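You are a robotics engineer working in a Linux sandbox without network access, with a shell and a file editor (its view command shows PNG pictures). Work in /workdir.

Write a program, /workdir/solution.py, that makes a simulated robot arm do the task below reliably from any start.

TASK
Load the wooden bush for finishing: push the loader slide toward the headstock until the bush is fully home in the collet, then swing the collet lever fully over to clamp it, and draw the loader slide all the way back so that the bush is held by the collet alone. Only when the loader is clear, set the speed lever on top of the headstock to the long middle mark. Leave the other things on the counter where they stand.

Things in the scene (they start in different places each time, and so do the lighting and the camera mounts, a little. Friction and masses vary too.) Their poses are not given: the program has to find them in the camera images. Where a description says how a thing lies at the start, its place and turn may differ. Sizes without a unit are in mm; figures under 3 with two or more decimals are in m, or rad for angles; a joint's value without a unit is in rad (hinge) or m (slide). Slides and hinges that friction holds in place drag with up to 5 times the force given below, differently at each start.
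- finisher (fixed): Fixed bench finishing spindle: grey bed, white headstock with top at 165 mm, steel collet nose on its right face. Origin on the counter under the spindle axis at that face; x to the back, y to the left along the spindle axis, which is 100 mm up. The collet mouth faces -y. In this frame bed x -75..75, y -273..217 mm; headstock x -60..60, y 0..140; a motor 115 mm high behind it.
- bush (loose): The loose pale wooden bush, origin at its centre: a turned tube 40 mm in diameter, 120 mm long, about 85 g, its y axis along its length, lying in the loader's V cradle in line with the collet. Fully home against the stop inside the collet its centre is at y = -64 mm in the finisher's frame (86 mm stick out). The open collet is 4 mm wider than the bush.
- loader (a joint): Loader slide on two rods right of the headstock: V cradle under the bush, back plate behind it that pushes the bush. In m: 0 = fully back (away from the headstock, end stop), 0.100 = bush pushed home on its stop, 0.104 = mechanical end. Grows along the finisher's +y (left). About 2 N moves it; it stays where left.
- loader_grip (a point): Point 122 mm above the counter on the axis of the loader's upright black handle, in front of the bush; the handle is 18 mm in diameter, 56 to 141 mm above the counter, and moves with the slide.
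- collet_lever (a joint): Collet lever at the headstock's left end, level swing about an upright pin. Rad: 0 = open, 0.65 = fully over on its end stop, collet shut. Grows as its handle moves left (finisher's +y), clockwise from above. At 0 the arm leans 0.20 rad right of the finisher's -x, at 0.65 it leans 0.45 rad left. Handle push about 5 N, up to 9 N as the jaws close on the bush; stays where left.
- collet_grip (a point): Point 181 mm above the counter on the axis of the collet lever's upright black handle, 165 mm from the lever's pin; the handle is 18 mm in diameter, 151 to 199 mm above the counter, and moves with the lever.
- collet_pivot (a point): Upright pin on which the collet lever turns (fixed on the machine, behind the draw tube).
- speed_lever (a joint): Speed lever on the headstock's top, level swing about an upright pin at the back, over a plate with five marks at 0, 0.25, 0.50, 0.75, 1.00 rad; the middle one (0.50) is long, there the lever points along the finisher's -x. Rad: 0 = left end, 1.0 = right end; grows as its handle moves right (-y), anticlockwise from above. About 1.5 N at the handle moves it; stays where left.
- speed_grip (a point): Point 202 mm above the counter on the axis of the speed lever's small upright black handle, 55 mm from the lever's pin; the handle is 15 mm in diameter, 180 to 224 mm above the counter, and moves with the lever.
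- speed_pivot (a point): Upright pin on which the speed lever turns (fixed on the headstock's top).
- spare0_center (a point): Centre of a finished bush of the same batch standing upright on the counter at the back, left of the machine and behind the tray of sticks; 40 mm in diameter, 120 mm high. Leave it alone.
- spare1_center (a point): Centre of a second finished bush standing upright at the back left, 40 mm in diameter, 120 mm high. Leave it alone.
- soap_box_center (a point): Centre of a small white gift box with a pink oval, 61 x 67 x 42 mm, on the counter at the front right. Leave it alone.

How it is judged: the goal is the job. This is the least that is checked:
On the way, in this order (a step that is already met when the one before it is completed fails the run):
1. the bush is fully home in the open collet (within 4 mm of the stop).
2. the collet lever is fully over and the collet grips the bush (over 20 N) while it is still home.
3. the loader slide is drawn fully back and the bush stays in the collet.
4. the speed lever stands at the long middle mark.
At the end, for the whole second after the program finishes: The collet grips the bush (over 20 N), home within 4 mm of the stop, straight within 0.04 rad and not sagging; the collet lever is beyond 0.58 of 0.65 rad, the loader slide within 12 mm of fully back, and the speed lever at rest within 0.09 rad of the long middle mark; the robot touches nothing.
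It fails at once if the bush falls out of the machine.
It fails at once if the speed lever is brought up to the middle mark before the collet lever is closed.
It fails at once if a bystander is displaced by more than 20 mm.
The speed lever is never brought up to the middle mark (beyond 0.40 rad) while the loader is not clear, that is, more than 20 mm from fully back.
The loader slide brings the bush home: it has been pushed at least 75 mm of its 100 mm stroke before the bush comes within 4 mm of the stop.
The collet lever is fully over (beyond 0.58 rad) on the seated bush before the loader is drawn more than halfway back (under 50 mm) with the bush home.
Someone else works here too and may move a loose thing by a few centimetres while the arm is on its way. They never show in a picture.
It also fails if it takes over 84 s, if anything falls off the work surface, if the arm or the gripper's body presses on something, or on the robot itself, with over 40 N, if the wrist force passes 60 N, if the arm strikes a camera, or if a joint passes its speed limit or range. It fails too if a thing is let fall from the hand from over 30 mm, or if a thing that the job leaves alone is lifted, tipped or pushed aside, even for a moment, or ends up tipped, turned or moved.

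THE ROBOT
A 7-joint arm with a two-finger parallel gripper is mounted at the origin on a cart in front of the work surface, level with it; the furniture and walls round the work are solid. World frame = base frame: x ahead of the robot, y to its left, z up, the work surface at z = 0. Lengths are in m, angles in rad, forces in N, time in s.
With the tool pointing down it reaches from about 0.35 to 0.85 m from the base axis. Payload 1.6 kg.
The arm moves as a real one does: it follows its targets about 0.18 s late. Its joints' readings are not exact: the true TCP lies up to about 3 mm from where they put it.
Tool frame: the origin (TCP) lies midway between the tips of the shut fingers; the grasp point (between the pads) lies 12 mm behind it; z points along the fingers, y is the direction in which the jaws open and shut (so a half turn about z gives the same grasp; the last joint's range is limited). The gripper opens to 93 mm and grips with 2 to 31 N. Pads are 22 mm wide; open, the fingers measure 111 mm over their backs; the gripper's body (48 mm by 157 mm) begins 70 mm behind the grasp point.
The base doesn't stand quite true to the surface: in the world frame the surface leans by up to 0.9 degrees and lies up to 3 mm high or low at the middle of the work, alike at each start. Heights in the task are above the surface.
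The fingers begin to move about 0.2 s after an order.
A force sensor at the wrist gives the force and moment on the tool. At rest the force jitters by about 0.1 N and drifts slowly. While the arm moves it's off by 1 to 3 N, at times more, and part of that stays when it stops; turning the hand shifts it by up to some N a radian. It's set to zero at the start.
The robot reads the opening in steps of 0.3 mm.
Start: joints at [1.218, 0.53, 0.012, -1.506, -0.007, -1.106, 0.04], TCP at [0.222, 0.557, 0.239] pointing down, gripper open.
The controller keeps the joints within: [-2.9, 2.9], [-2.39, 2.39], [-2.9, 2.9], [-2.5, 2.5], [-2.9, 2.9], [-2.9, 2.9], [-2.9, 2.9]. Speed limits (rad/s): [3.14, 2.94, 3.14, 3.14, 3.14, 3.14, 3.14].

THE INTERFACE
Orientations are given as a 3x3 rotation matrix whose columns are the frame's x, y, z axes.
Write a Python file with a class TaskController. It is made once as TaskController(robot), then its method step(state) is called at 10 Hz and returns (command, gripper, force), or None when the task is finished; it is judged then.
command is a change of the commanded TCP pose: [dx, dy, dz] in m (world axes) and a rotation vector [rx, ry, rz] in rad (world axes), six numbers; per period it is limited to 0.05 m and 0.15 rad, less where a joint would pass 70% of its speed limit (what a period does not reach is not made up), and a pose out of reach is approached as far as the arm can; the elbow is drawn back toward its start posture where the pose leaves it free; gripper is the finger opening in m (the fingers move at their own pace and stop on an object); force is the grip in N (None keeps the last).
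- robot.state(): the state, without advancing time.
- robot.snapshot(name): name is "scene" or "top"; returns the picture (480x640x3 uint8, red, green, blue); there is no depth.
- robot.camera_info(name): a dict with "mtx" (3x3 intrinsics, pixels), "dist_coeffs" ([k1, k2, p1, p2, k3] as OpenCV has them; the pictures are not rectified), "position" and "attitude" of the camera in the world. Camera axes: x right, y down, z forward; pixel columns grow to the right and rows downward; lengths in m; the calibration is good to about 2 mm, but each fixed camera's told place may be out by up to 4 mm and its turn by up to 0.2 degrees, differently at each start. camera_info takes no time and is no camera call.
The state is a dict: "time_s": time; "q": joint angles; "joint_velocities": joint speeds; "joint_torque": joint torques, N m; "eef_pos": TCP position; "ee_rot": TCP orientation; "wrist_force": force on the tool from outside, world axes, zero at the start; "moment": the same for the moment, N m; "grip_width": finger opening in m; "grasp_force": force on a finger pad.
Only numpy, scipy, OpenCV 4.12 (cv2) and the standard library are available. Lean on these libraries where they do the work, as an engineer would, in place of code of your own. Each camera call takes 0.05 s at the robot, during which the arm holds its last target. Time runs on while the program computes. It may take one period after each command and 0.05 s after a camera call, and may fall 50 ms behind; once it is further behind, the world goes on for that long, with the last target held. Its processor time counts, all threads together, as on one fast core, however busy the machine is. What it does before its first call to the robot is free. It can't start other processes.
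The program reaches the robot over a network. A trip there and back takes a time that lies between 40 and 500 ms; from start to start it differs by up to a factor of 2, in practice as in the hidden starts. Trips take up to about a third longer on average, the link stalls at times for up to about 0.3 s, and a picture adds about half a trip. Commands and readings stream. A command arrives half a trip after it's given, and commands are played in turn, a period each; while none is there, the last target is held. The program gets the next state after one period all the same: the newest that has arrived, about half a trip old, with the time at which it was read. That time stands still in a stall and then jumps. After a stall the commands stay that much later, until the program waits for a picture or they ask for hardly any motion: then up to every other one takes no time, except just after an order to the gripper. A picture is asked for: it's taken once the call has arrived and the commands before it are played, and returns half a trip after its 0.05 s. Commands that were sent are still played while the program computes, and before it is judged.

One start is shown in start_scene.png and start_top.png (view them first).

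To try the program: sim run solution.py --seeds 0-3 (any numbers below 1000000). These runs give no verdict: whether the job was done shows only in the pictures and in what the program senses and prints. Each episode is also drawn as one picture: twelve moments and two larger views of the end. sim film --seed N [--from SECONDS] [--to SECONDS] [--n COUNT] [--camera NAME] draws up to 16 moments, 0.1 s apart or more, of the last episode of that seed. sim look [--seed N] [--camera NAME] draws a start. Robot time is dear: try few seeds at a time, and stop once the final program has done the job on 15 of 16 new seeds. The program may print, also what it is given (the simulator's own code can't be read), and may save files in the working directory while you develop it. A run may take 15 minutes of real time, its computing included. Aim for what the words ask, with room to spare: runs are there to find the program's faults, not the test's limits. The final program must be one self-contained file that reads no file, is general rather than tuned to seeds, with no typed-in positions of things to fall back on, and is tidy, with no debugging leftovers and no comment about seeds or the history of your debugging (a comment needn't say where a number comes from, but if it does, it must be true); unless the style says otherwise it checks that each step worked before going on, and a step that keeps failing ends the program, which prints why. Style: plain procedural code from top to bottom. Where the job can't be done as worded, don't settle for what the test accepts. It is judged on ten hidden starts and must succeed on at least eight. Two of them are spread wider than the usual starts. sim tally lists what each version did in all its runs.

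View /workdir/start_scene.png

View /workdir/start_top.png

```bash
cd /workdir; ls -la; sim --help; sim run --help; sim look --help; sim film --help; nproc; python3 -c "import matplotlib; print(matplotlib.__version__)"
```

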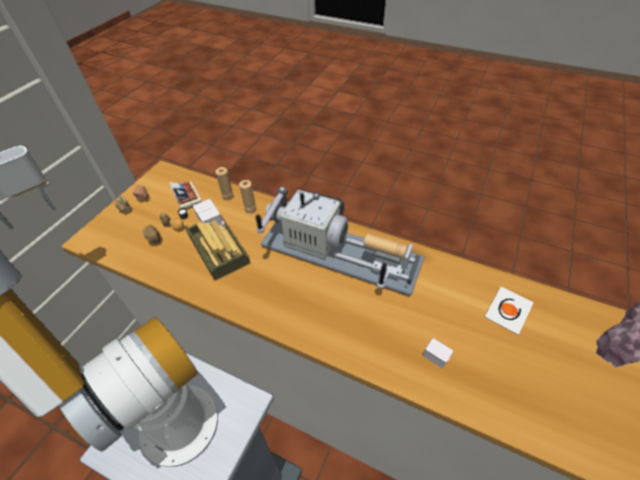

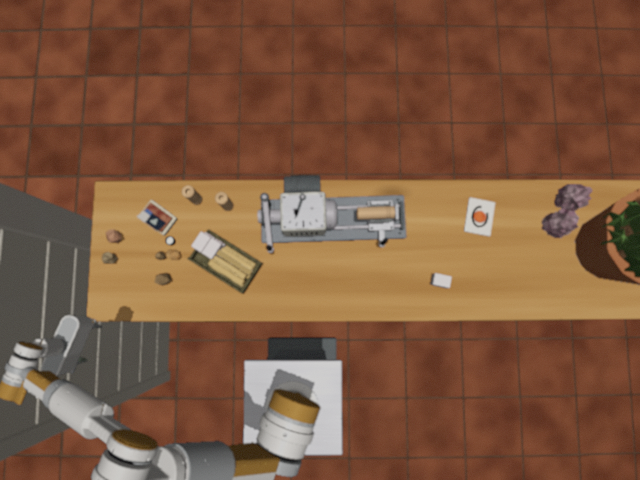

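```text
total 812
drwxr-xr-x  3 agent agent   4096 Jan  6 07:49 .
drwxr-xr-x 23 root  root    4096 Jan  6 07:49 ..
drwxr-xr-x  2 agent agent   4096 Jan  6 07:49 pics
-rw-r--r--  1 agent agent 385295 Jan  1  1970 start_scene.png
-rw-r--r--  1 agent agent 426732 Jan  1  1970 start_top.png
usage: sim [-h] {run,look,film,tally} ...

positional arguments:
  {run,look,film,tally}

options:
  -h, --help            show this help message and exit
usage: sim run [-h] [--seeds SEEDS] [--film] program

positional arguments:
  program

options:
  -h, --help     show this help message and exit
  --seeds SEEDS
  --film
usage: sim look [-h] [--seed SEED] [--camera CAMERA]

options:
  -h, --help       show this help message and exit
  --seed SEED
  --camera CAMERA
usage: sim film [-h] [--seed SEED] [--from START] [--to STOP] [--n N]
                [--camera CAMERA]

options:
  -h, --help       show this help message and exit
  --seed SEED
  --from START
  --to STOP
  --n N
  --camera CAMERA
4
Traceback (most recent call last):
  File "<string>", line 1, in <module>
    import matplotlib; print(matplotlib.__version__)
    ^^^^^^^^^^^^^^^^^
ModuleNotFoundError: No module named 'matplotlib'
```

```bash
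cd /workdir; mkdir -p data; cat > grab.py <<'E'
import numpy as np, pickle, time, os
class TaskController:
    def __init__(s, robot):
        d={}
        for n in ("scene","top"):
            d[n]=[robot.snapshot(n) for _ in range(2)]
            d[n+"_info"]=robot.camera_info(n)
            print(n,d[n+"_info"])
        d["state"]=robot.state(); print(d["state"])
        pickle.dump(d,open("data/g_%d.pkl"%(time.time_ns()),"wb"))
    def step(s,st): return None
E
sim run grab.py --seeds 0-1; ls data pics; sim tally
```

```text
seed 0: ran (1.84 s)
  peaks (forces smoothed over 0.04 s; joint_speed as a share of its limit): {'wrist_N': 0.02, 'joint_speed': 0.0}
  printed:
    scene {'mtx': array([[390.96353255,   0.        , 318.93747898],
           [  0.        , 390.96353255, 244.95624674],
           [  0.        ,   0.        ,   1.        ]]), 'dist_coeffs': array([0.02484256, 0.        , 0.        , 0.        , 0.        ]), 'position': array([-0.10410379, -0.43606097,  0.92689323]), 'attitude': array([[ 0.45643798, -0.67846699,  0.57562741],
           [-0.88957168, -0.33483628,  0.31071997],
           [-0.0180723 , -0.65388624, -0.75637701]])}
    top {'mtx': array([[477.19976953,   0.        , 317.0125742 ],
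           [  0.        , 477.19976953, 240.78386158],
           [  0.        ,   0.        ,   1.        ]]), 'dist_coeffs': array([-0.04179471,  0.        ,  0.        ,  0.        ,  0.        ]), 'position': array([ 0.31290518, -0.08135661,  1.60531563]), 'attitude': array([[ 4.05641448e-03, -9.89424533e-01,  1.44991856e-01],
           [-9.99991385e-01, -3.88587671e-03,  1.45937703e-03],
           [-8.80522965e-04, -1.44996526e-01, -9.89431772e-01]])}
    {'time_s': 0.5167, 'q': array([ 1.21818544,  0.52989874,  0.01185973, -1.50616366, -0.00659135,
           -1.10611325,  0.0403984 ]), 'joint_velocities': array([ 1.21449989e-03,  5.13160483e-05,  4.99034078e-04,  1.48941211e-04,
           -2.74498964e-04,  7.22140499e-04, -2.66284157e-04]), 'joint_torque': array([ 3.88564575e-01, -3.18205298e+01, -1.23592884e+00,  8.65201982e+00,
           -3.01800910e-01,  2.28660389e-02,  7.28335950e-02]), 'eef_pos': array([0.22230757, 0.55701064, 0.23833036]), 'ee_rot': array([[ 3.70752104e-01,  9.28731824e-01, -2.78521791e-04],
           [ 9.28731704e-01, -3.70752199e-01, -4.77836699e-04],
           [-5.47044715e-04, -8.15130564e-05, -9.99999847e-01]]), 'wrist_force': array([ 0.08142301, -0.08253639, -0.00435995]), 'moment': array([-0.00387243,  0.00419151,  0.00462657]), 'grasp_force': 0.0, 'grip_width': 0.09319200000000001}
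seed 1: ran (1.85 s)
  peaks (forces smoothed over 0.04 s; joint_speed as a share of its limit): {'wrist_N': 0.02, 'joint_speed': 0.0}
  printed:
    scene {'mtx': array([[390.96353255,   0.        , 318.93747898],
           [  0.        , 390.96353255, 244.95624674],
           [  0.        ,   0.        ,   1.        ]]), 'dist_coeffs': array([0.02484256, 0.        , 0.        , 0.        , 0.        ]), 'position': array([-0.08885911, -0.41827404,  0.93172807]), 'attitude': array([[ 4.72203468e-01, -6.58989345e-01,  5.85454463e-01],
           [-8.81489498e-01, -3.53304850e-01,  3.13292114e-01],
           [ 3.87736216e-04, -6.64009583e-01, -7.47723962e-01]])}
    top {'mtx': array([[477.19976953,   0.        , 317.0125742 ],
           [  0.        , 477.19976953, 240.78386158],
           [  0.        ,   0.        ,   1.        ]]), 'dist_coeffs': array([-0.04179471,  0.        ,  0.        ,  0.        ,  0.        ]), 'position': array([ 0.31519261, -0.09279373,  1.60241601]), 'attitude': array([[-0.01932009, -0.99219186,  0.12321546],
           [-0.99981228,  0.01899269, -0.00383127],
           [ 0.00146116, -0.12326635, -0.99237255]])}
    {'time_s': 0.5167, 'q': array([ 1.21818634,  0.52990036,  0.01186305, -1.50616587, -0.00659196,
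           -1.10611206,  0.04039518]), 'joint_velocities': array([-0.00077557, -0.00045993,  0.00048533, -0.0015388 ,  0.00033847,
            0.00076844, -0.00031781]), 'joint_torque': array([ 3.70364517e-01, -3.16697315e+01, -1.19099502e+00,  8.47099141e+00,
           -4.53538401e-01, -5.04538032e-02, -7.18849738e-03]), 'eef_pos': array([0.2223054 , 0.55701098, 0.23832849]), 'ee_rot': array([[ 3.70745351e-01,  9.28734519e-01, -2.80478942e-04],
           [ 9.28734398e-01, -3.70745448e-01, -4.79922843e-04],
           [-5.49707202e-04, -8.25612783e-05, -9.99999846e-01]]), 'wrist_force': array([-0.14602759,  0.07505044, -0.00969205]), 'moment': array([0.00678812, 0.00248912, 0.00389811]), 'grasp_force': 0.0, 'grip_width': 0.09319200000000001}
2 run
data:
g_1799221830916483413.pkl
g_1799221831021188179.pkl

pics:
version 1, grab.py: 2 runs, on seeds 0-1; peak wrist force 0 N, highest fall 0 mm, largest shift of a thing to be left alone 0 mm
The program as it stands hasn't run.
```

```bash
cd /workdir; sim run grab.py --seeds 2-11 | grep -c ran; ls data pics; cat > v.py <<'E'
import pickle,glob,cv2,numpy as np
fs=sorted(glob.glob('data/g_*'))
def proj(P,i):
    R=i['attitude'];t=-R.T@i['position']
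    return cv2.projectPoints(np.array(P,float).reshape(-1,3),cv2.Rodrigues(R.T)[0],t,i['mtx'],i['dist_coeffs'])[0].reshape(-1,2)
for n in('top','scene'):
    T=[]
    for f in fs:
        d=pickle.load(open(f,'rb'))
        u,v=proj([.62,-.05,.08],d[n+'_info'])[0].astype(int)
        T.append(cv2.resize(d[n][0][v-70:v+70,u-130:u+130,::-1],None,fx=2,fy=2,interpolation=cv2.INTER_CUBIC))
    cv2.imwrite(f'all_{n}.png',np.vstack([np.hstack(T[i:i+3]) for i in range(0,12,3)]))
    d=pickle.load(open(fs[0],'rb'))
    print(np.std(d[n][0].astype(float)-d[n][1]))
    u,v=proj([.62,-.05,.08],d[n+'_info'])[0].astype(int)
    cv2.imwrite(f'z_{n}.png',cv2.resize(d[n][0][v-65:v+65,u-105:u+105,::-1],None,fx=7,fy=7,interpolation=cv2.INTER_CUBIC))
E
python3 v.py
```

View /workdir/all_top.png

View /workdir/all_scene.png

View /workdir/z_top.png

View /workdir/z_scene.png

```text
10
data:
g_1799221830916483413.pkl
g_1799221831021188179.pkl
g_1799221845791443778.pkl
g_1799221846030830605.pkl
g_1799221846875589254.pkl
g_1799221846899024459.pkl
g_1799221850976190734.pkl
g_1799221851331122053.pkl
g_1799221851562814278.pkl
g_1799221851565386712.pkl
g_1799221854335690400.pkl
g_1799221854445519934.pkl

pics:
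2.2878687509921747
1.0279887706423232
```

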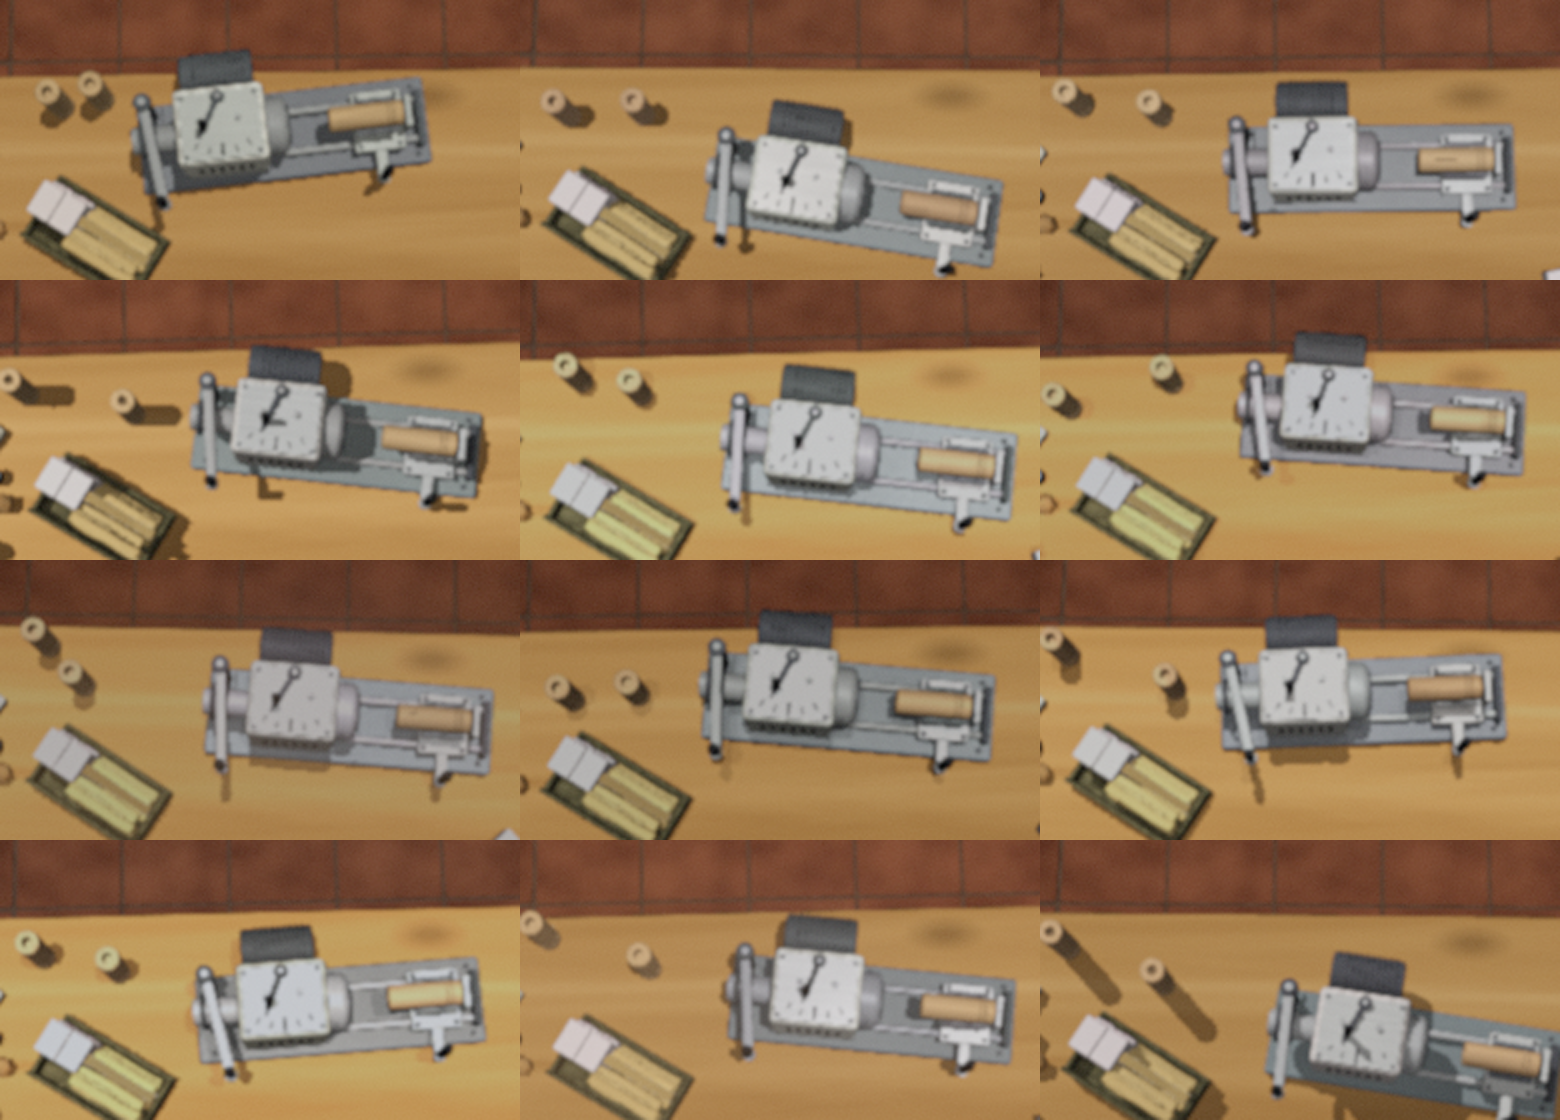

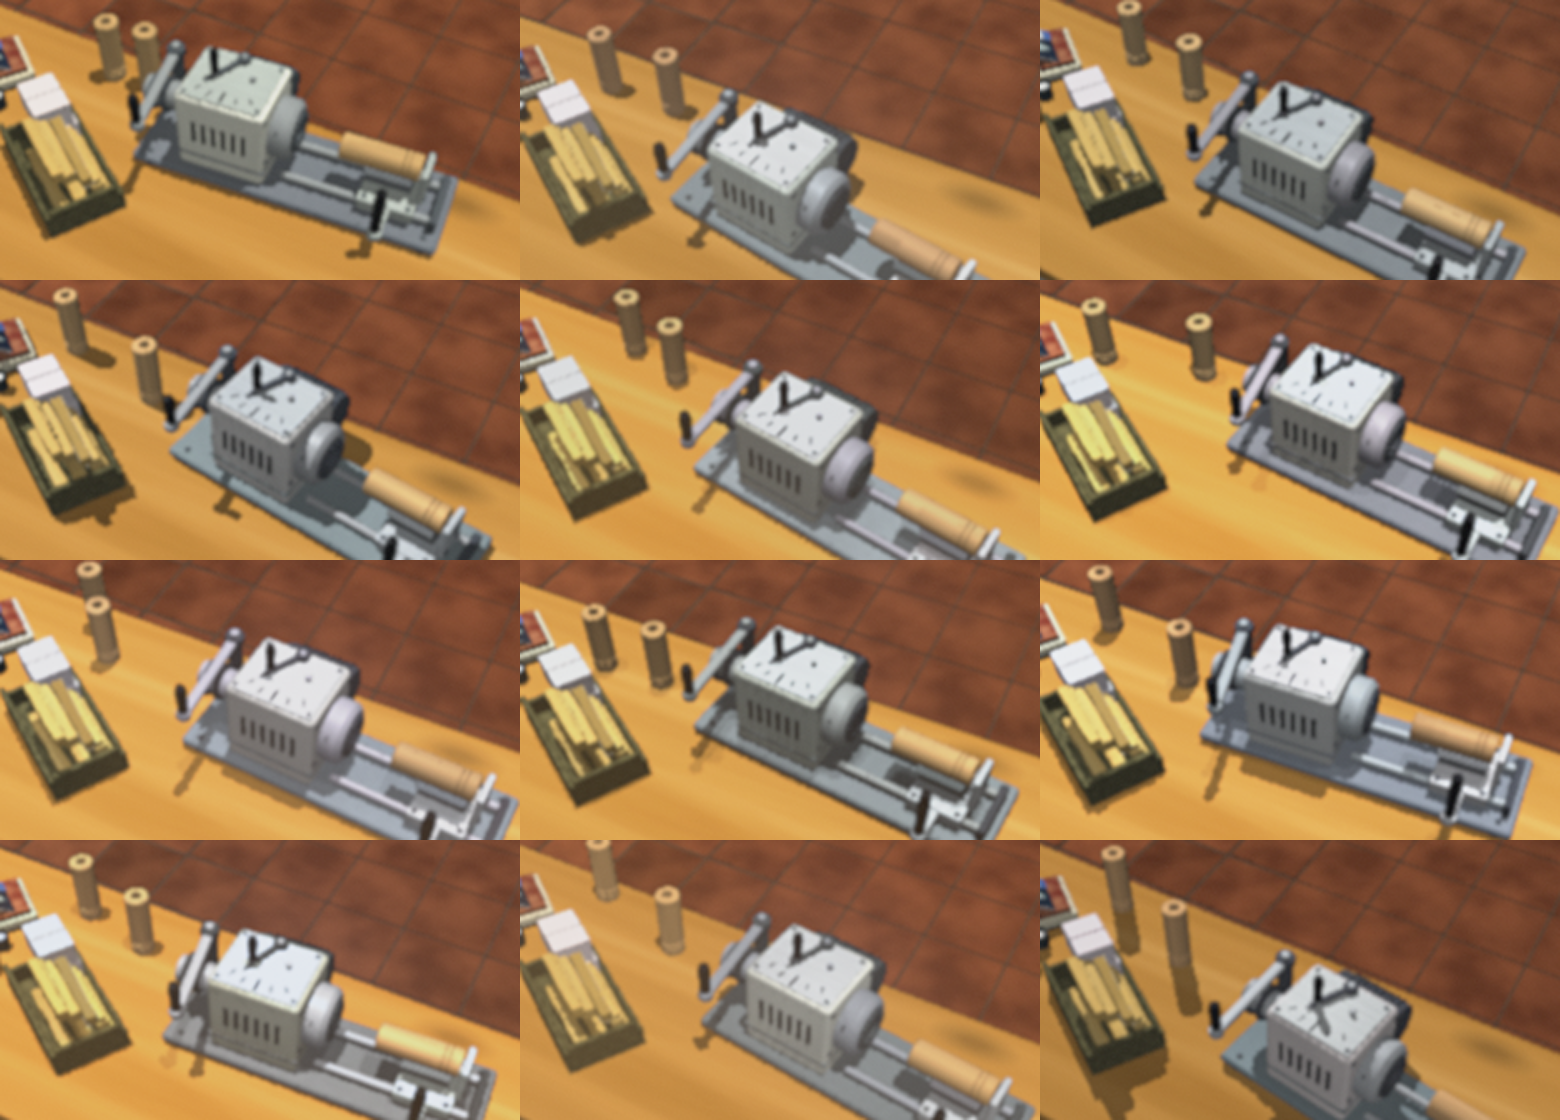

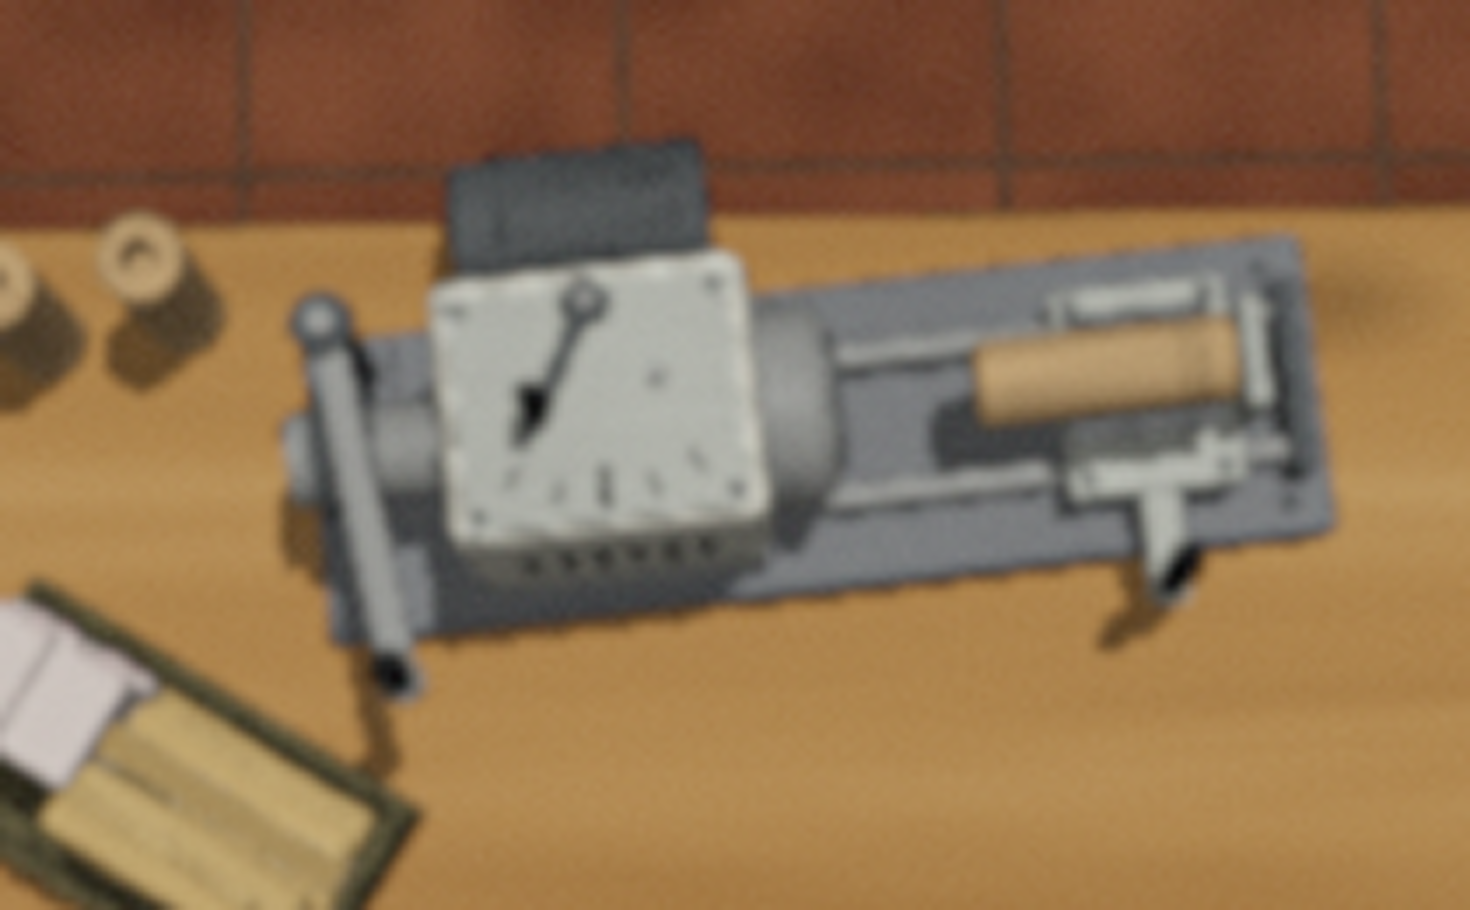

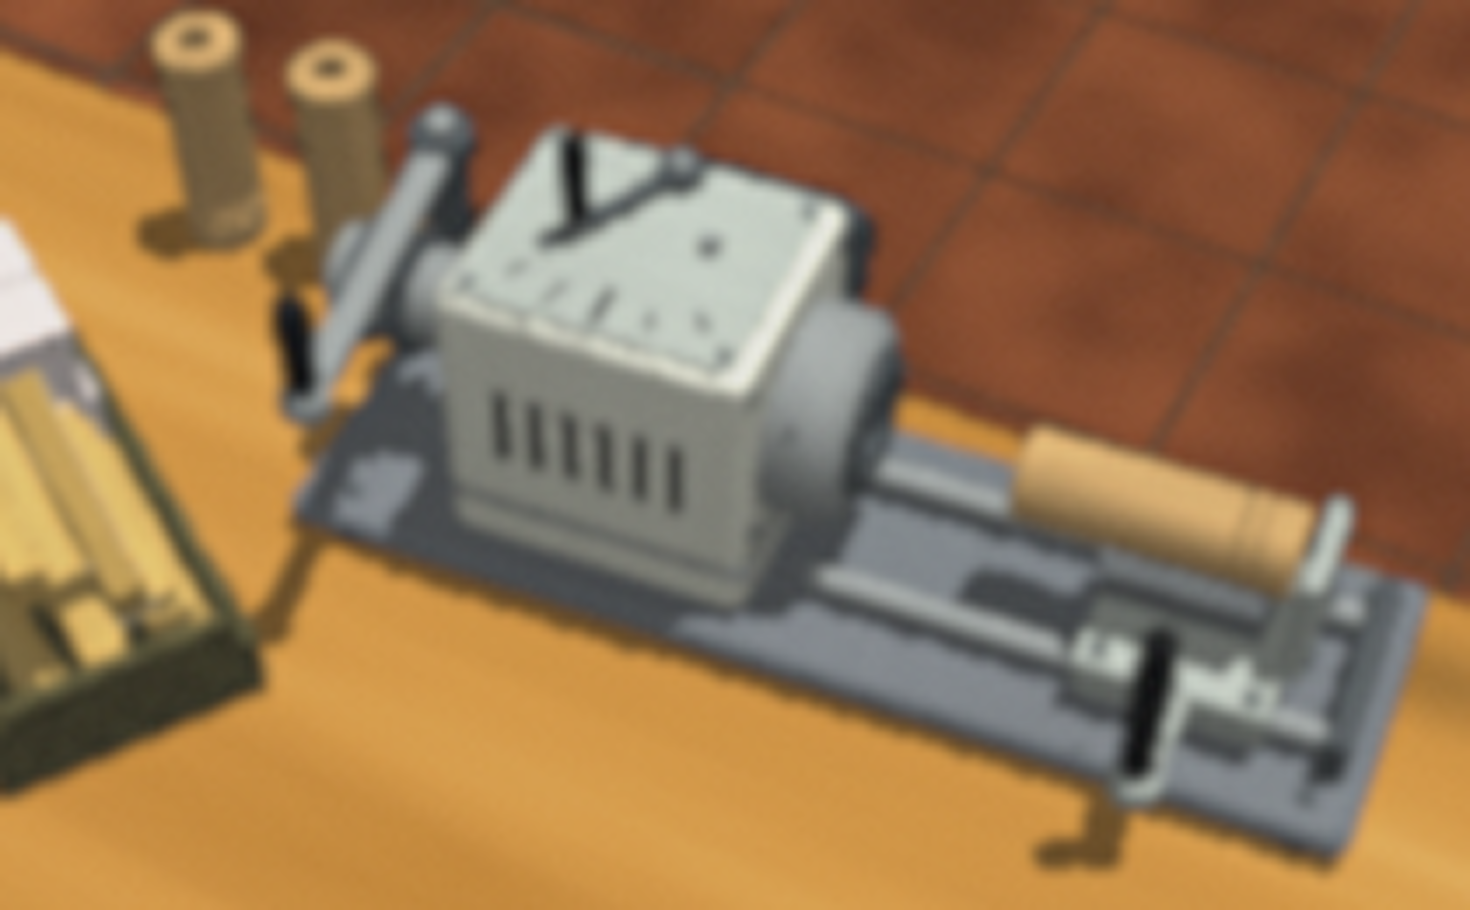

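```bash
cd /workdir; cat > per.py <<'E'
import cv2, numpy as np
from scipy.ndimage import map_coordinates
from scipy.optimize import least_squares
from scipy.spatial.transform import Rotation

BED_X, BED_Y, BED_TOP = (-0.075, 0.075), (-0.273, 0.217), 0.012
HEAD_X, HEAD_Y, HEAD_TOP = (-0.060, 0.060), (0.0, 0.140), 0.165

def project(camera, points):
    points = np.asarray(points, float)
    local = (points.reshape(-1, 3) - camera["position"]) @ camera["attitude"]
    ray = local[:, :2] / local[:, 2:]
    k1,k2,_,_,k3=camera["dist_coeffs"]
    r2=(ray**2).sum(1,keepdims=True)
    pixels = ray*(1+k1*r2+k2*r2**2)*np.diag(camera["mtx"])[:2]+camera["mtx"][:2,2]
    return pixels.reshape(points.shape[:-1] + (2,))

def sample(image, pixels):
    return map_coordinates(image, [pixels[..., 1], pixels[..., 0]], order=1, mode="nearest")

def coarse(image, camera):
    cell=0.005
    xs,ys=np.arange(0.25,1.0,cell),np.arange(-0.65,0.65,cell)
    grid=np.stack(np.broadcast_arrays(xs[:,None],ys[None,:],0.03),-1)
    sat=cv2.cvtColor(image,cv2.COLOR_RGB2HSV)[...,1].astype(np.float32)
    grey=(sample(sat,project(camera,grid))<70).astype(np.float32)
    u,v=np.meshgrid(np.arange(-40,41)*cell,np.arange(-66,67)*cell,indexing='ij')
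    best=(-1,)
    for yaw in np.arange(-0.6,0.61,0.03):
        x=u*np.cos(yaw)+v*np.sin(yaw); y=-u*np.sin(yaw)+v*np.cos(yaw)
        t=((abs(x)<.075)&(y>BED_Y[0])&(y<BED_Y[1]))|((x>0)&(x<.125)&(y>.015)&(y<.125))
        _,s,_,(j,i)=cv2.minMaxLoc(cv2.matchTemplate(grey,t.astype(np.float32),cv2.TM_CCOEFF_NORMED))
        best=max(best,(s,xs[i+40],ys[j+66],yaw))
    return best

def edges(name):
    b,h=BED_TOP,HEAD_TOP
    E=[((-.075,-.26,0),(-.075,-.21,0),(-1,0,0),0),
       ((-.075,-.15,0),(-.075,.14,0),(-1,0,0),0),
       ((.075,-.26,b),(.075,-.06,b),(1,0,0),0) if name=='top' else ((.075,-.268,b),(.075,-.25,b),(1,0,0),0),
       ((-.065,-.273,b if name=='top' else 0),(.065,-.273,b if name=='top' else 0),(0,-1,0),0),
       ((-.06,.012,h),(-.06,.128,h),(-1,0,0),1),
       ((.06,.012,h),(.06,.05,h),(1,0,0),1),
       ((.06,.09,h),(.06,.128,h),(1,0,0),1),
       ((-.05,0,h),(.05,0,h),(0,-1,0),1),
       ((-.05,.14,h),(.05,.14,h),(0,1,0),1)]
    P=[];T=[];N=[];C=[];I=[]
    for k,(a,e,n,c) in enumerate(E):
        a,e=np.array(a),np.array(e);m=int(np.linalg.norm(e-a)/.008)+1
        P+=list(np.linspace(a,e,m));T+=[(e-a)/np.linalg.norm(e-a)]*m;N+=[n]*m;C+=[c]*m;I+=[k]*m
    return map(np.array,(P,T,N,C,I))

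def local_cam(cam,p,e):
    R=Rotation.from_euler('xyz',p[3:6]).as_matrix()
    return dict(cam,position=R.T@(cam['position']+e[:3]-p[:3]),attitude=R.T@Rotation.from_rotvec(e[3:]).as_matrix()@cam['attitude'])

def fit(images,cams):
    s,x,y,yaw=coarse(images['top'],cams['top'])
    p=np.zeros(18);p[[0,1,5]]=x,y,yaw
    sig=np.array([1,1,.002,.008,.008,1]+([.002]*3+[.002]*3)*2)
    names=('top','scene')
    def cam(p,k): return local_cam(cams[names[k]],p,p[6+6*k:12+6*k])
    for reach in (6,4,2.5,2):
        obs=[]
        for k,n in enumerate(names):
            im=images[n].astype(np.float32)
            ch=(im[...,2]-im[...,0],im[...,2])
            P,T,N,C,I=edges(n);c=cam(p,k)
            u=project(c,P);t=project(c,P+.001*T)-u;nn=t[:,::-1]*[1,-1];nn/=np.linalg.norm(nn,axis=1)[:,None]
            nn*=np.sign(((project(c,P+.001*N)-u)*nn).sum(1))[:,None]
            o=np.arange(-reach,reach+.01,.1)
            q=u[:,None]+o[None,:,None]*nn[:,None]
            g=[sample(a,q-.8*nn[:,None])-sample(a,q+.8*nn[:,None]) for a in ch]
            g=np.where(C[:,None]==0,g[0],g[1])
            j=g.argmax(1);ok=(g.max(1)>12)&(j>0)&(j<len(o)-1)
            obs.append((P[ok],q[np.arange(len(j)),j][ok],nn[ok],I[ok]))
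        def res(p):
            return np.concatenate([((project(cam(p,k),P)-q)*nn).sum(1)/.5 for k,(P,q,nn,I) in enumerate(obs)]+[p/sig*2])
        r=least_squares(res,p,loss='soft_l1',x_scale=.01,ftol=1e-4);p=r.x
    dbg=[]
    for k,(P,q,nn,I) in enumerate(obs):
        e=((q-project(cam(p,k),P))*nn).sum(1)
        dbg.append([np.median(e[I==i]) if (I==i).any() else np.nan for i in range(9)])
    return p,{n:cam(p,k) for k,n in enumerate(names)},s,dbg
E
cat > t1.py <<'E'
from per import *
import glob,pickle,time
np.set_printoptions(precision=2,suppress=True,linewidth=200)
out=[];D=[]
for f in sorted(glob.glob('data/g_*')):
    d=pickle.load(open(f,'rb'));t=time.time()
    ims={n:d[n][0] for n in('top','scene')}
    p,c,s,dbg=fit(ims,{n:d[n+'_info'] for n in ims})
    print(round(s,2),p[:6]*1000,p[6:]*1000,round(time.time()-t,2));D.append(dbg)
    out.append((ims,c))
print(np.nanmean(D,0));print(np.nanstd(D,0))
pickle.dump(out,open('fits.pkl','wb'))
def ortho(n,g):
    return np.mean([cv2.remap(i[n],project(c[n],g).astype(np.float32),None,cv2.INTER_CUBIC) for i,c in out],0).astype(np.uint8)[...,::-1].copy()
xs=np.arange(.14,-.16,-.0005);ys=np.arange(.26,-.3,-.0005)
rows=[]
for n,z in(('top',.165),('top',.1),('scene',.165)):
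    im=ortho(n,np.stack(np.broadcast_arrays(xs[:,None],ys[None],z),-1))
    for y in np.arange(-.25,.26,.05):
        u=int(round((.26-y)/.0005));cv2.line(im,(u,0),(u,600),(0,255,0),1);cv2.putText(im,'%d'%round(y*1e3),(u,12),0,.4,(255,255,255))
    for x in np.arange(-.15,.14,.05):
        u=int(round((.14-x)/.0005));cv2.line(im,(0,u),(1120,u),(0,255,0),1);cv2.putText(im,'%d'%round(x*1e3),(0,u),0,.4,(255,255,255))
    rows.append(im)
cv2.imwrite('o.png',np.vstack(rows))
E
python3 t1.py
```

View /workdir/o.png

```text
0.86 [657.03 -60.04  -6.29  -5.19 -36.39  96.03] [ 0.13 -0.22  0.03 -0.51 -7.32  0.64 -0.13  0.22  3.14  1.48  0.51 -0.45] 0.13
0.89 [ 539.07 -145.69   -5.95   -5.41  -29.06 -161.89] [-0.37 -0.07  0.08 -0.14 -0.37  0.22  0.37  0.07  2.16  0.72  0.2  -0.32] 0.12
0.88 [ 598.45 -136.11  -10.94   -9.36  -37.19   -5.96] [-0.05  0.71  0.3   2.87 -4.64  0.34  0.05 -0.71  1.   -0.12  0.94 -0.7 ] 0.13
0.88 [ 605.51 -145.14   -7.92   -6.79  -37.95 -141.55] [-0.04  0.53  0.02  1.92 -1.43  0.84  0.04 -0.53  4.51 -0.03  0.39 -1.58] 0.13
0.88 [ 578.9  -169.35  -12.78  -11.47  -34.86 -143.64] [ 0.04  0.31  0.44  0.16 -6.46  1.15 -0.04 -0.31  0.74  0.47  0.91 -1.72] 0.13
0.88 [ 645.35 -159.93  -11.86   -9.6   -42.57  -89.38] [ 0.01  0.5   0.63  0.35 -6.63  0.97 -0.01 -0.5   0.52  0.33  0.92 -1.73] 0.13
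0.88 [ 617.53 -170.03   -8.9   -11.25  -40.55  -62.47] [-0.01  0.89  0.09  1.71 -6.02  0.38  0.01 -0.89  2.09  0.05  0.68 -0.78] 0.12
0.88 [ 633.05 -135.3    -9.72   -3.56  -36.04 -102.18] [ 0.09  0.29  0.07  0.75 -1.32  0.14 -0.09 -0.29  2.52  0.05  0.26 -0.23] 0.11
0.88 [ 639.65 -123.44   -7.52   -6.94  -29.86   43.72] [ 0.11  0.74  0.37  1.11 -1.66  0.3  -0.11 -0.74  0.85  0.05  0.48 -0.56] 0.11
0.89 [ 595.18 -152.49  -10.93  -14.85  -39.86   46.16] [ 0.1   0.55  1.21  0.7  -6.85  0.1  -0.1  -0.55  0.23 -0.01  1.27 -0.28] 0.13
0.88 [ 597.72 -177.49  -10.92   -4.14  -35.56 -125.15] [-0.02  0.42  0.95  0.17 -5.05  0.6   0.02 -0.42  0.32  0.35  1.33 -0.94] 0.12
0.87 [ 526.05 -213.35   -7.91   -4.43   -5.66 -154.12] [ 2.26 -0.23  0.22  0.67 -2.52 -0.26 -2.28  0.23  1.23 -0.38 -0.04  0.83] 0.12
[[-0.06  0.07 -0.08  0.03 -0.15  0.21  0.05 -0.57 -0.5 ]
 [-0.02 -0.25 -0.34  0.05  0.54 -0.62 -0.46  0.11  0.27]]
[[0.12 0.09 0.11 0.09 0.08 0.26 0.23 0.29 0.34]
 [0.05 0.08 0.27 0.07 0.44 0.47 0.49 0.13 0.12]]
```

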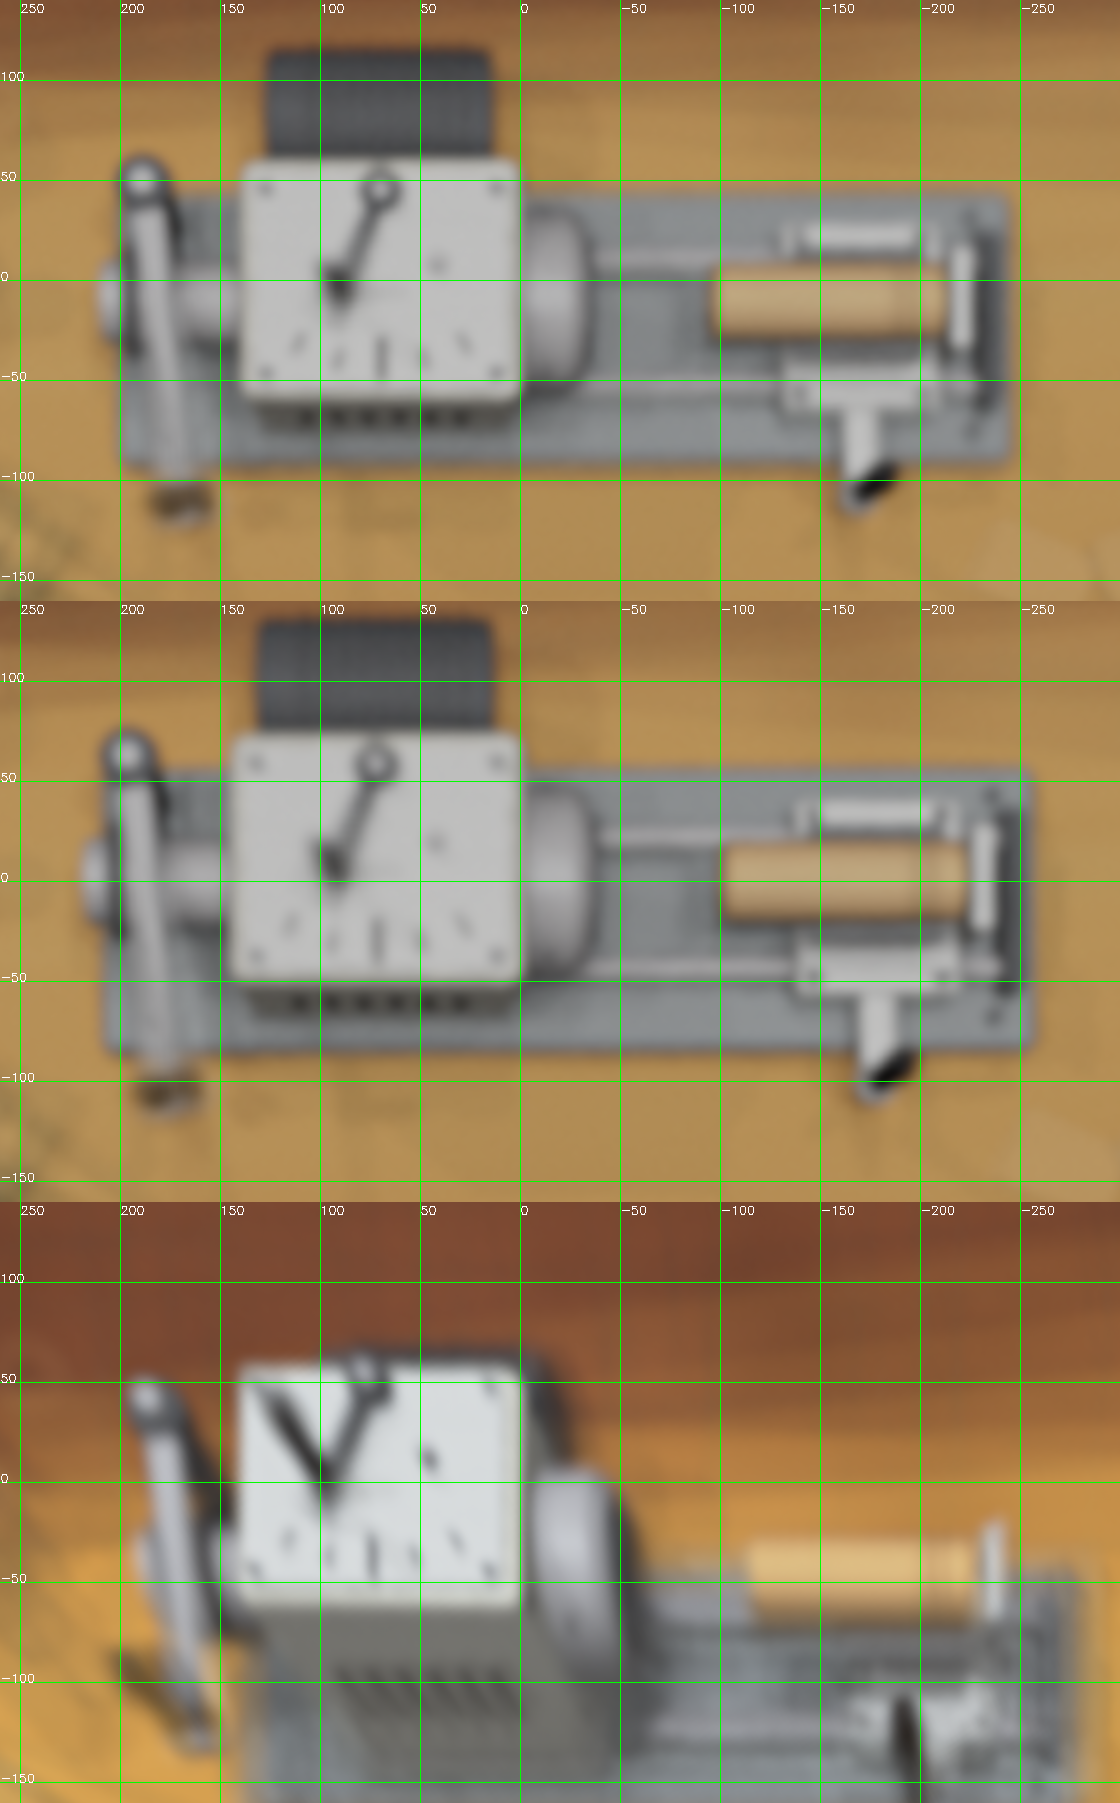

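```bash
cd /workdir; sim look --seed 3; ls pics; cat > t2.py <<'E'
from per import *
import pickle
out=pickle.load(open('fits.pkl','rb'))
def ortho(n,g,o):
    return np.mean([cv2.remap(i[n],project(c[n],g).astype(np.float32),None,cv2.INTER_CUBIC) for i,c in o],0).astype(np.uint8)[...,::-1].copy()
xs=np.arange(.08,-.08,-.0005);ys=np.arange(.15,-.01,-.0005)
g=np.stack(np.broadcast_arrays(xs[:,None],ys[None],.165),-1)
R=[]
for n in('top','scene'):
    T=[ortho(n,g,[o]) for o in out[:10]]
    R+=[np.hstack(T[:5]),np.hstack(T[5:])]
cv2.imwrite('o.png',np.vstack(R))
E
python3 t2.py
```

View /workdir/o.png

```text
picture: /workdir/pics/look_1.png
look_1.png
```

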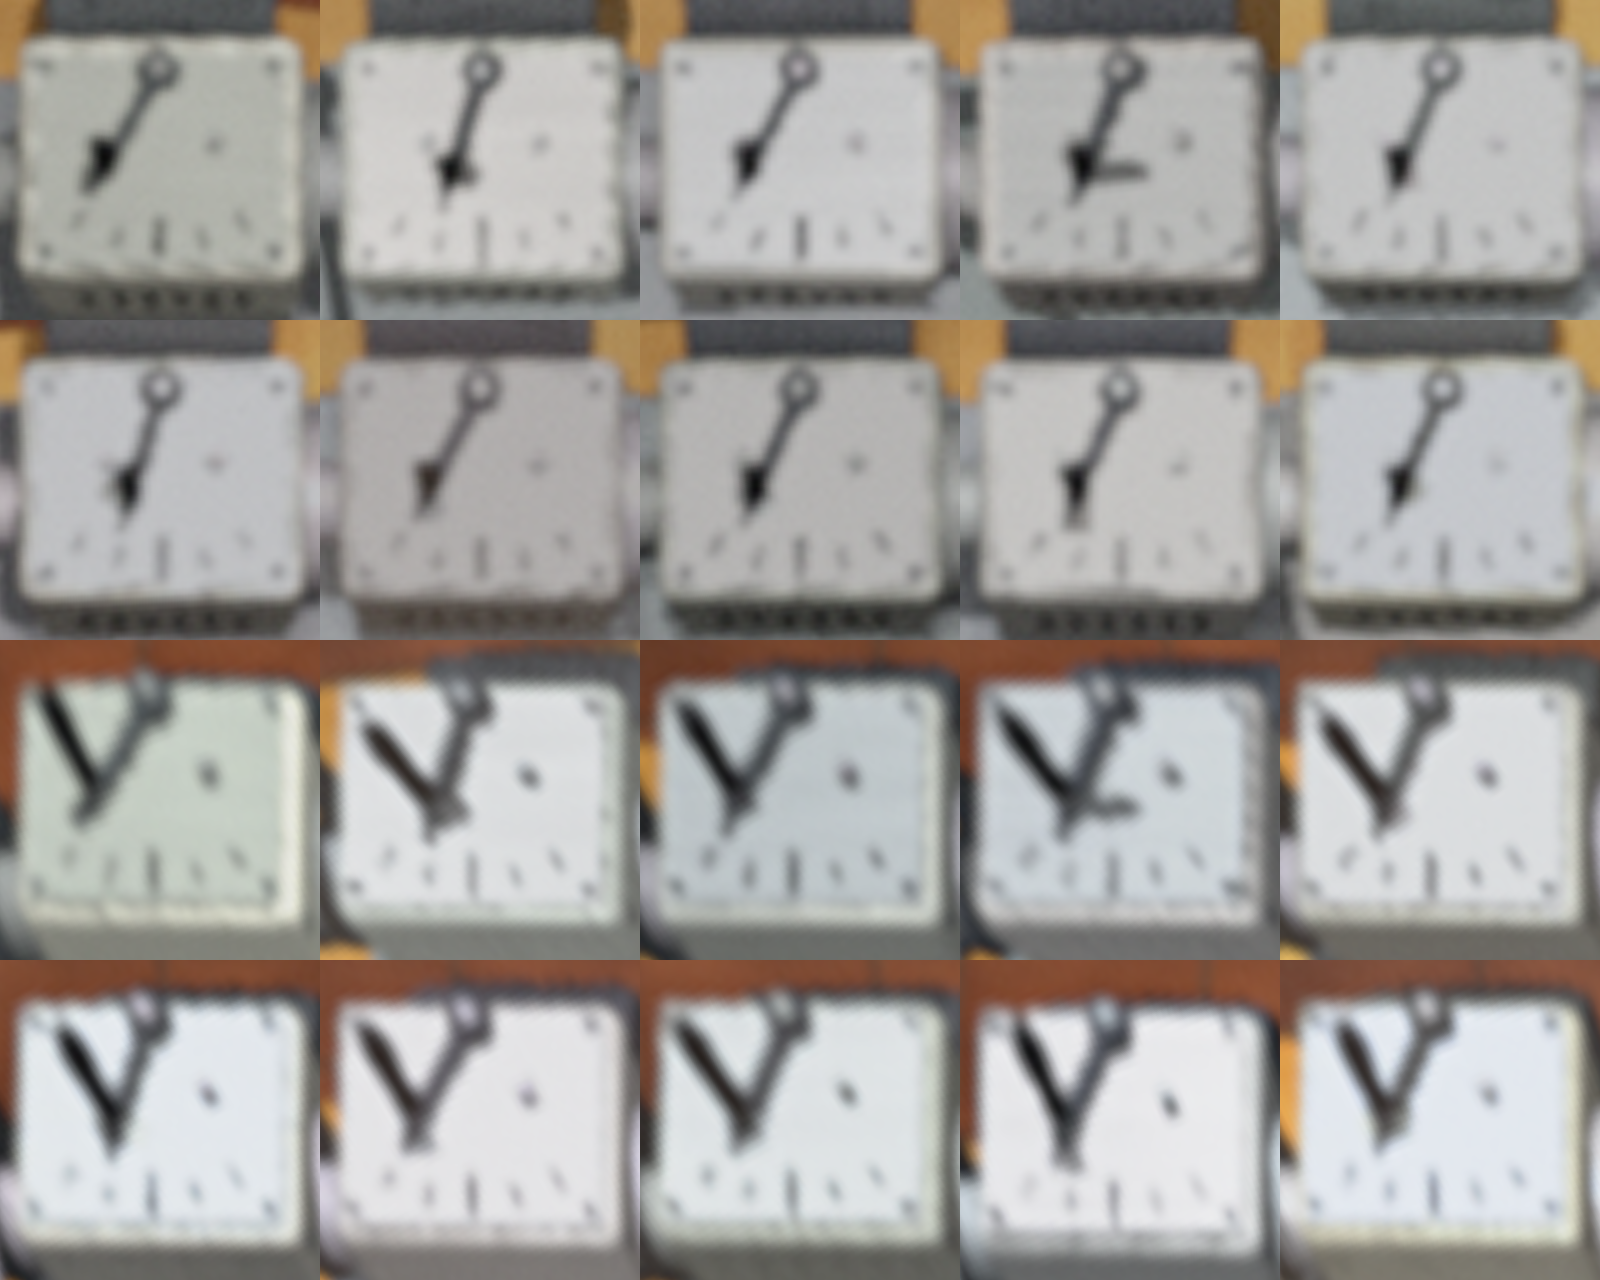

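```bash
cd /workdir; python3 - <<'E'
s=open('per.py').read()
a=s.index("       ((-.06,.012,h)");b=s.index("    P=[];T=[]")
s=s[:a]+'''       ((-.06,.012,l),(-.06,.128,l),(-1,0,0),1),
       ((xb,.012,zb),(xb,.05,zb),(1,0,0),1),
       ((xb,.1,zb),(xb,.128,zb),(1,0,0),1),
       ((-.05,0,l),(.05,0,l),(0,-1,0),1),
       ((-.05,yb,zb),(.05,yb,zb),(0,1,0),1)]
'''+s[b:]
s=s.replace("    b,h=BED_TOP,HEAD_TOP\n","    b,h=G['b'],HEAD_TOP;c=G['c'];l=h-G['d']\n    xb,yb,zb=(.06,.14,l) if name=='top' else (.06-c,.14-c,h)\n").replace("def project","G=dict(b=.012,c=.005,d=.006)\ndef project",1)
s=s.replace("((-.075,-.26,0),(-.075,-.21,0)","((-.075,-.26,G['f']),(-.075,-.21,G['f'])").replace("((-.075,-.15,0),(-.075,.14,0)","((-.075,-.15,G['f']),(-.075,.14,G['f'])").replace("G=dict(","G=dict(f=0,")
open('per.py','w').write(s)
E
cat > t3.py <<'E'
from per import *
import glob,pickle,time
np.set_printoptions(precision=2,suppress=True,linewidth=200)
ds=[pickle.load(open(f,'rb')) for f in sorted(glob.glob('data/g_*'))]
for g in [(0,.012,.005,.006),(0,.012,.003,.004),(0,.012,.003,.006),(0,.016,.004,.005),(.003,.012,.004,.005),(0,.008,.004,.005),(0,.012,.004,.005)]:
    G.update(zip('fbcd',g));D=[];P=[];out=[]
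    for d in ds:
        ims={n:d[n][0] for n in('top','scene')}
        p,c,s,dbg=fit(ims,{n:d[n+'_info'] for n in ims});D.append(dbg);P.append(p*1e3);out.append((ims,c))
    print(g);print(np.mean(P,0)[2:]);print(np.std(P,0)[2:]);print(np.nanmean(D,0))
pickle.dump(out,open('fits.pkl','wb'))
E
python3 t3.py
```

```text
(0, 0.012, 0.005, 0.006)
[ -1.49  -1.86 -23.13 -65.64  -0.06   0.21   1.69   0.27  -1.4    0.47   0.05  -0.2    0.1    0.05   0.82  -0.63]
[ 0.89  2.32  8.31 85.82  0.56  0.38  1.84  0.8   1.52  0.56  0.56  0.38  0.35  0.34  0.77  0.64]
[[-0.12 -0.   -0.13 -0.01 -0.06  0.14 -0.04 -0.58 -0.56]
 [-0.08 -0.16 -0.37  0.07  0.32 -0.39 -0.35  0.18  0.37]]
(0, 0.012, 0.003, 0.004)
[ -4.18  -3.77 -27.1  -66.03   0.07   0.27   1.02   0.47  -2.47   0.44  -0.08  -0.27   0.64   0.18   0.62  -0.64]
[ 1.55  2.61  8.7  85.87  0.56  0.37  1.09  0.81  1.94  0.44  0.56  0.37  0.59  0.39  0.6   0.65]
[[-0.12  0.01 -0.12 -0.   -0.11  0.17 -0.   -0.58 -0.54]
 [-0.05 -0.2  -0.35  0.06  0.38 -0.5  -0.47  0.11  0.29]]
(0, 0.012, 0.003, 0.006)
[ -3.61  -4.71 -23.06 -66.18   0.16   0.33   1.46   0.52  -2.18   0.28  -0.16  -0.33   0.45   0.18   0.45  -0.41]
[ 1.41  2.91  8.18 85.82  0.59  0.39  1.69  0.84  1.85  0.42  0.59  0.39  0.4   0.41  0.54  0.62]
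[[-0.11  0.   -0.1  -0.02 -0.01  0.16 -0.01 -0.51 -0.56]
 [-0.03 -0.2  -0.32  0.08  0.19 -0.65 -0.58 -0.04  0.16]]
(0, 0.016, 0.004, 0.005)
[ -3.45  -2.44 -24.09 -66.62  -0.03   0.26   2.87   0.17  -1.92   0.56   0.03  -0.26   0.16   0.17   0.83  -0.85]
[ 1.36  2.74  8.23 85.78  0.54  0.38  2.77  0.74  1.68  0.51  0.54  0.38  0.25  0.36  0.67  0.73]
[[-0.23 -0.04 -0.22 -0.04 -0.06  0.21  0.01 -0.52 -0.56]
 [-0.13 -0.19 -1.1   0.09  0.38 -0.47 -0.41  0.1   0.37]]
(0.003, 0.012, 0.004, 0.005)
[ -1.61  -1.07 -21.01 -64.86  -0.05   0.17   1.27   0.29  -0.98   0.38   0.05  -0.17   0.26   0.01   0.44  -0.49]
[ 0.94  2.33  7.57 85.69  0.58  0.39  1.48  0.79  1.49  0.56  0.59  0.39  0.38  0.3   0.69  0.62]
[[-0.08  0.   -0.09 -0.   -0.04  0.07 -0.07 -0.61 -0.59]
 [ 0.02 -0.09  0.13  0.01  0.16 -0.28 -0.21  0.15  0.21]]
(0, 0.008, 0.004, 0.005)
[ -1.92  -3.72 -26.95 -65.05   0.02   0.2    0.5    0.51  -1.97   0.43  -0.02  -0.2    0.67   0.13   0.53  -0.58]
[ 1.14  2.38  8.64 85.93  0.57  0.36  0.62  0.84  1.8   0.51  0.57  0.36  0.57  0.36  0.6   0.66]
[[ 0.    0.06 -0.04  0.02 -0.12  0.11 -0.02 -0.63 -0.57]
 [ 0.06 -0.14  0.26  0.01  0.28 -0.5  -0.39  0.17  0.28]]
(0, 0.012, 0.004, 0.005)
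[ -2.75  -2.78 -25.15 -65.8    0.     0.24   1.38   0.35  -1.97   0.47  -0.01  -0.24   0.36   0.13   0.65  -0.66]
[ 1.34  2.58  8.49 85.92  0.55  0.37  1.52  0.81  1.76  0.48  0.55  0.37  0.38  0.37  0.63  0.64]
[[-0.13 -0.   -0.13 -0.01 -0.08  0.14 -0.03 -0.59 -0.57]
 [-0.06 -0.19 -0.36  0.06  0.34 -0.48 -0.41  0.14  0.34]]
```

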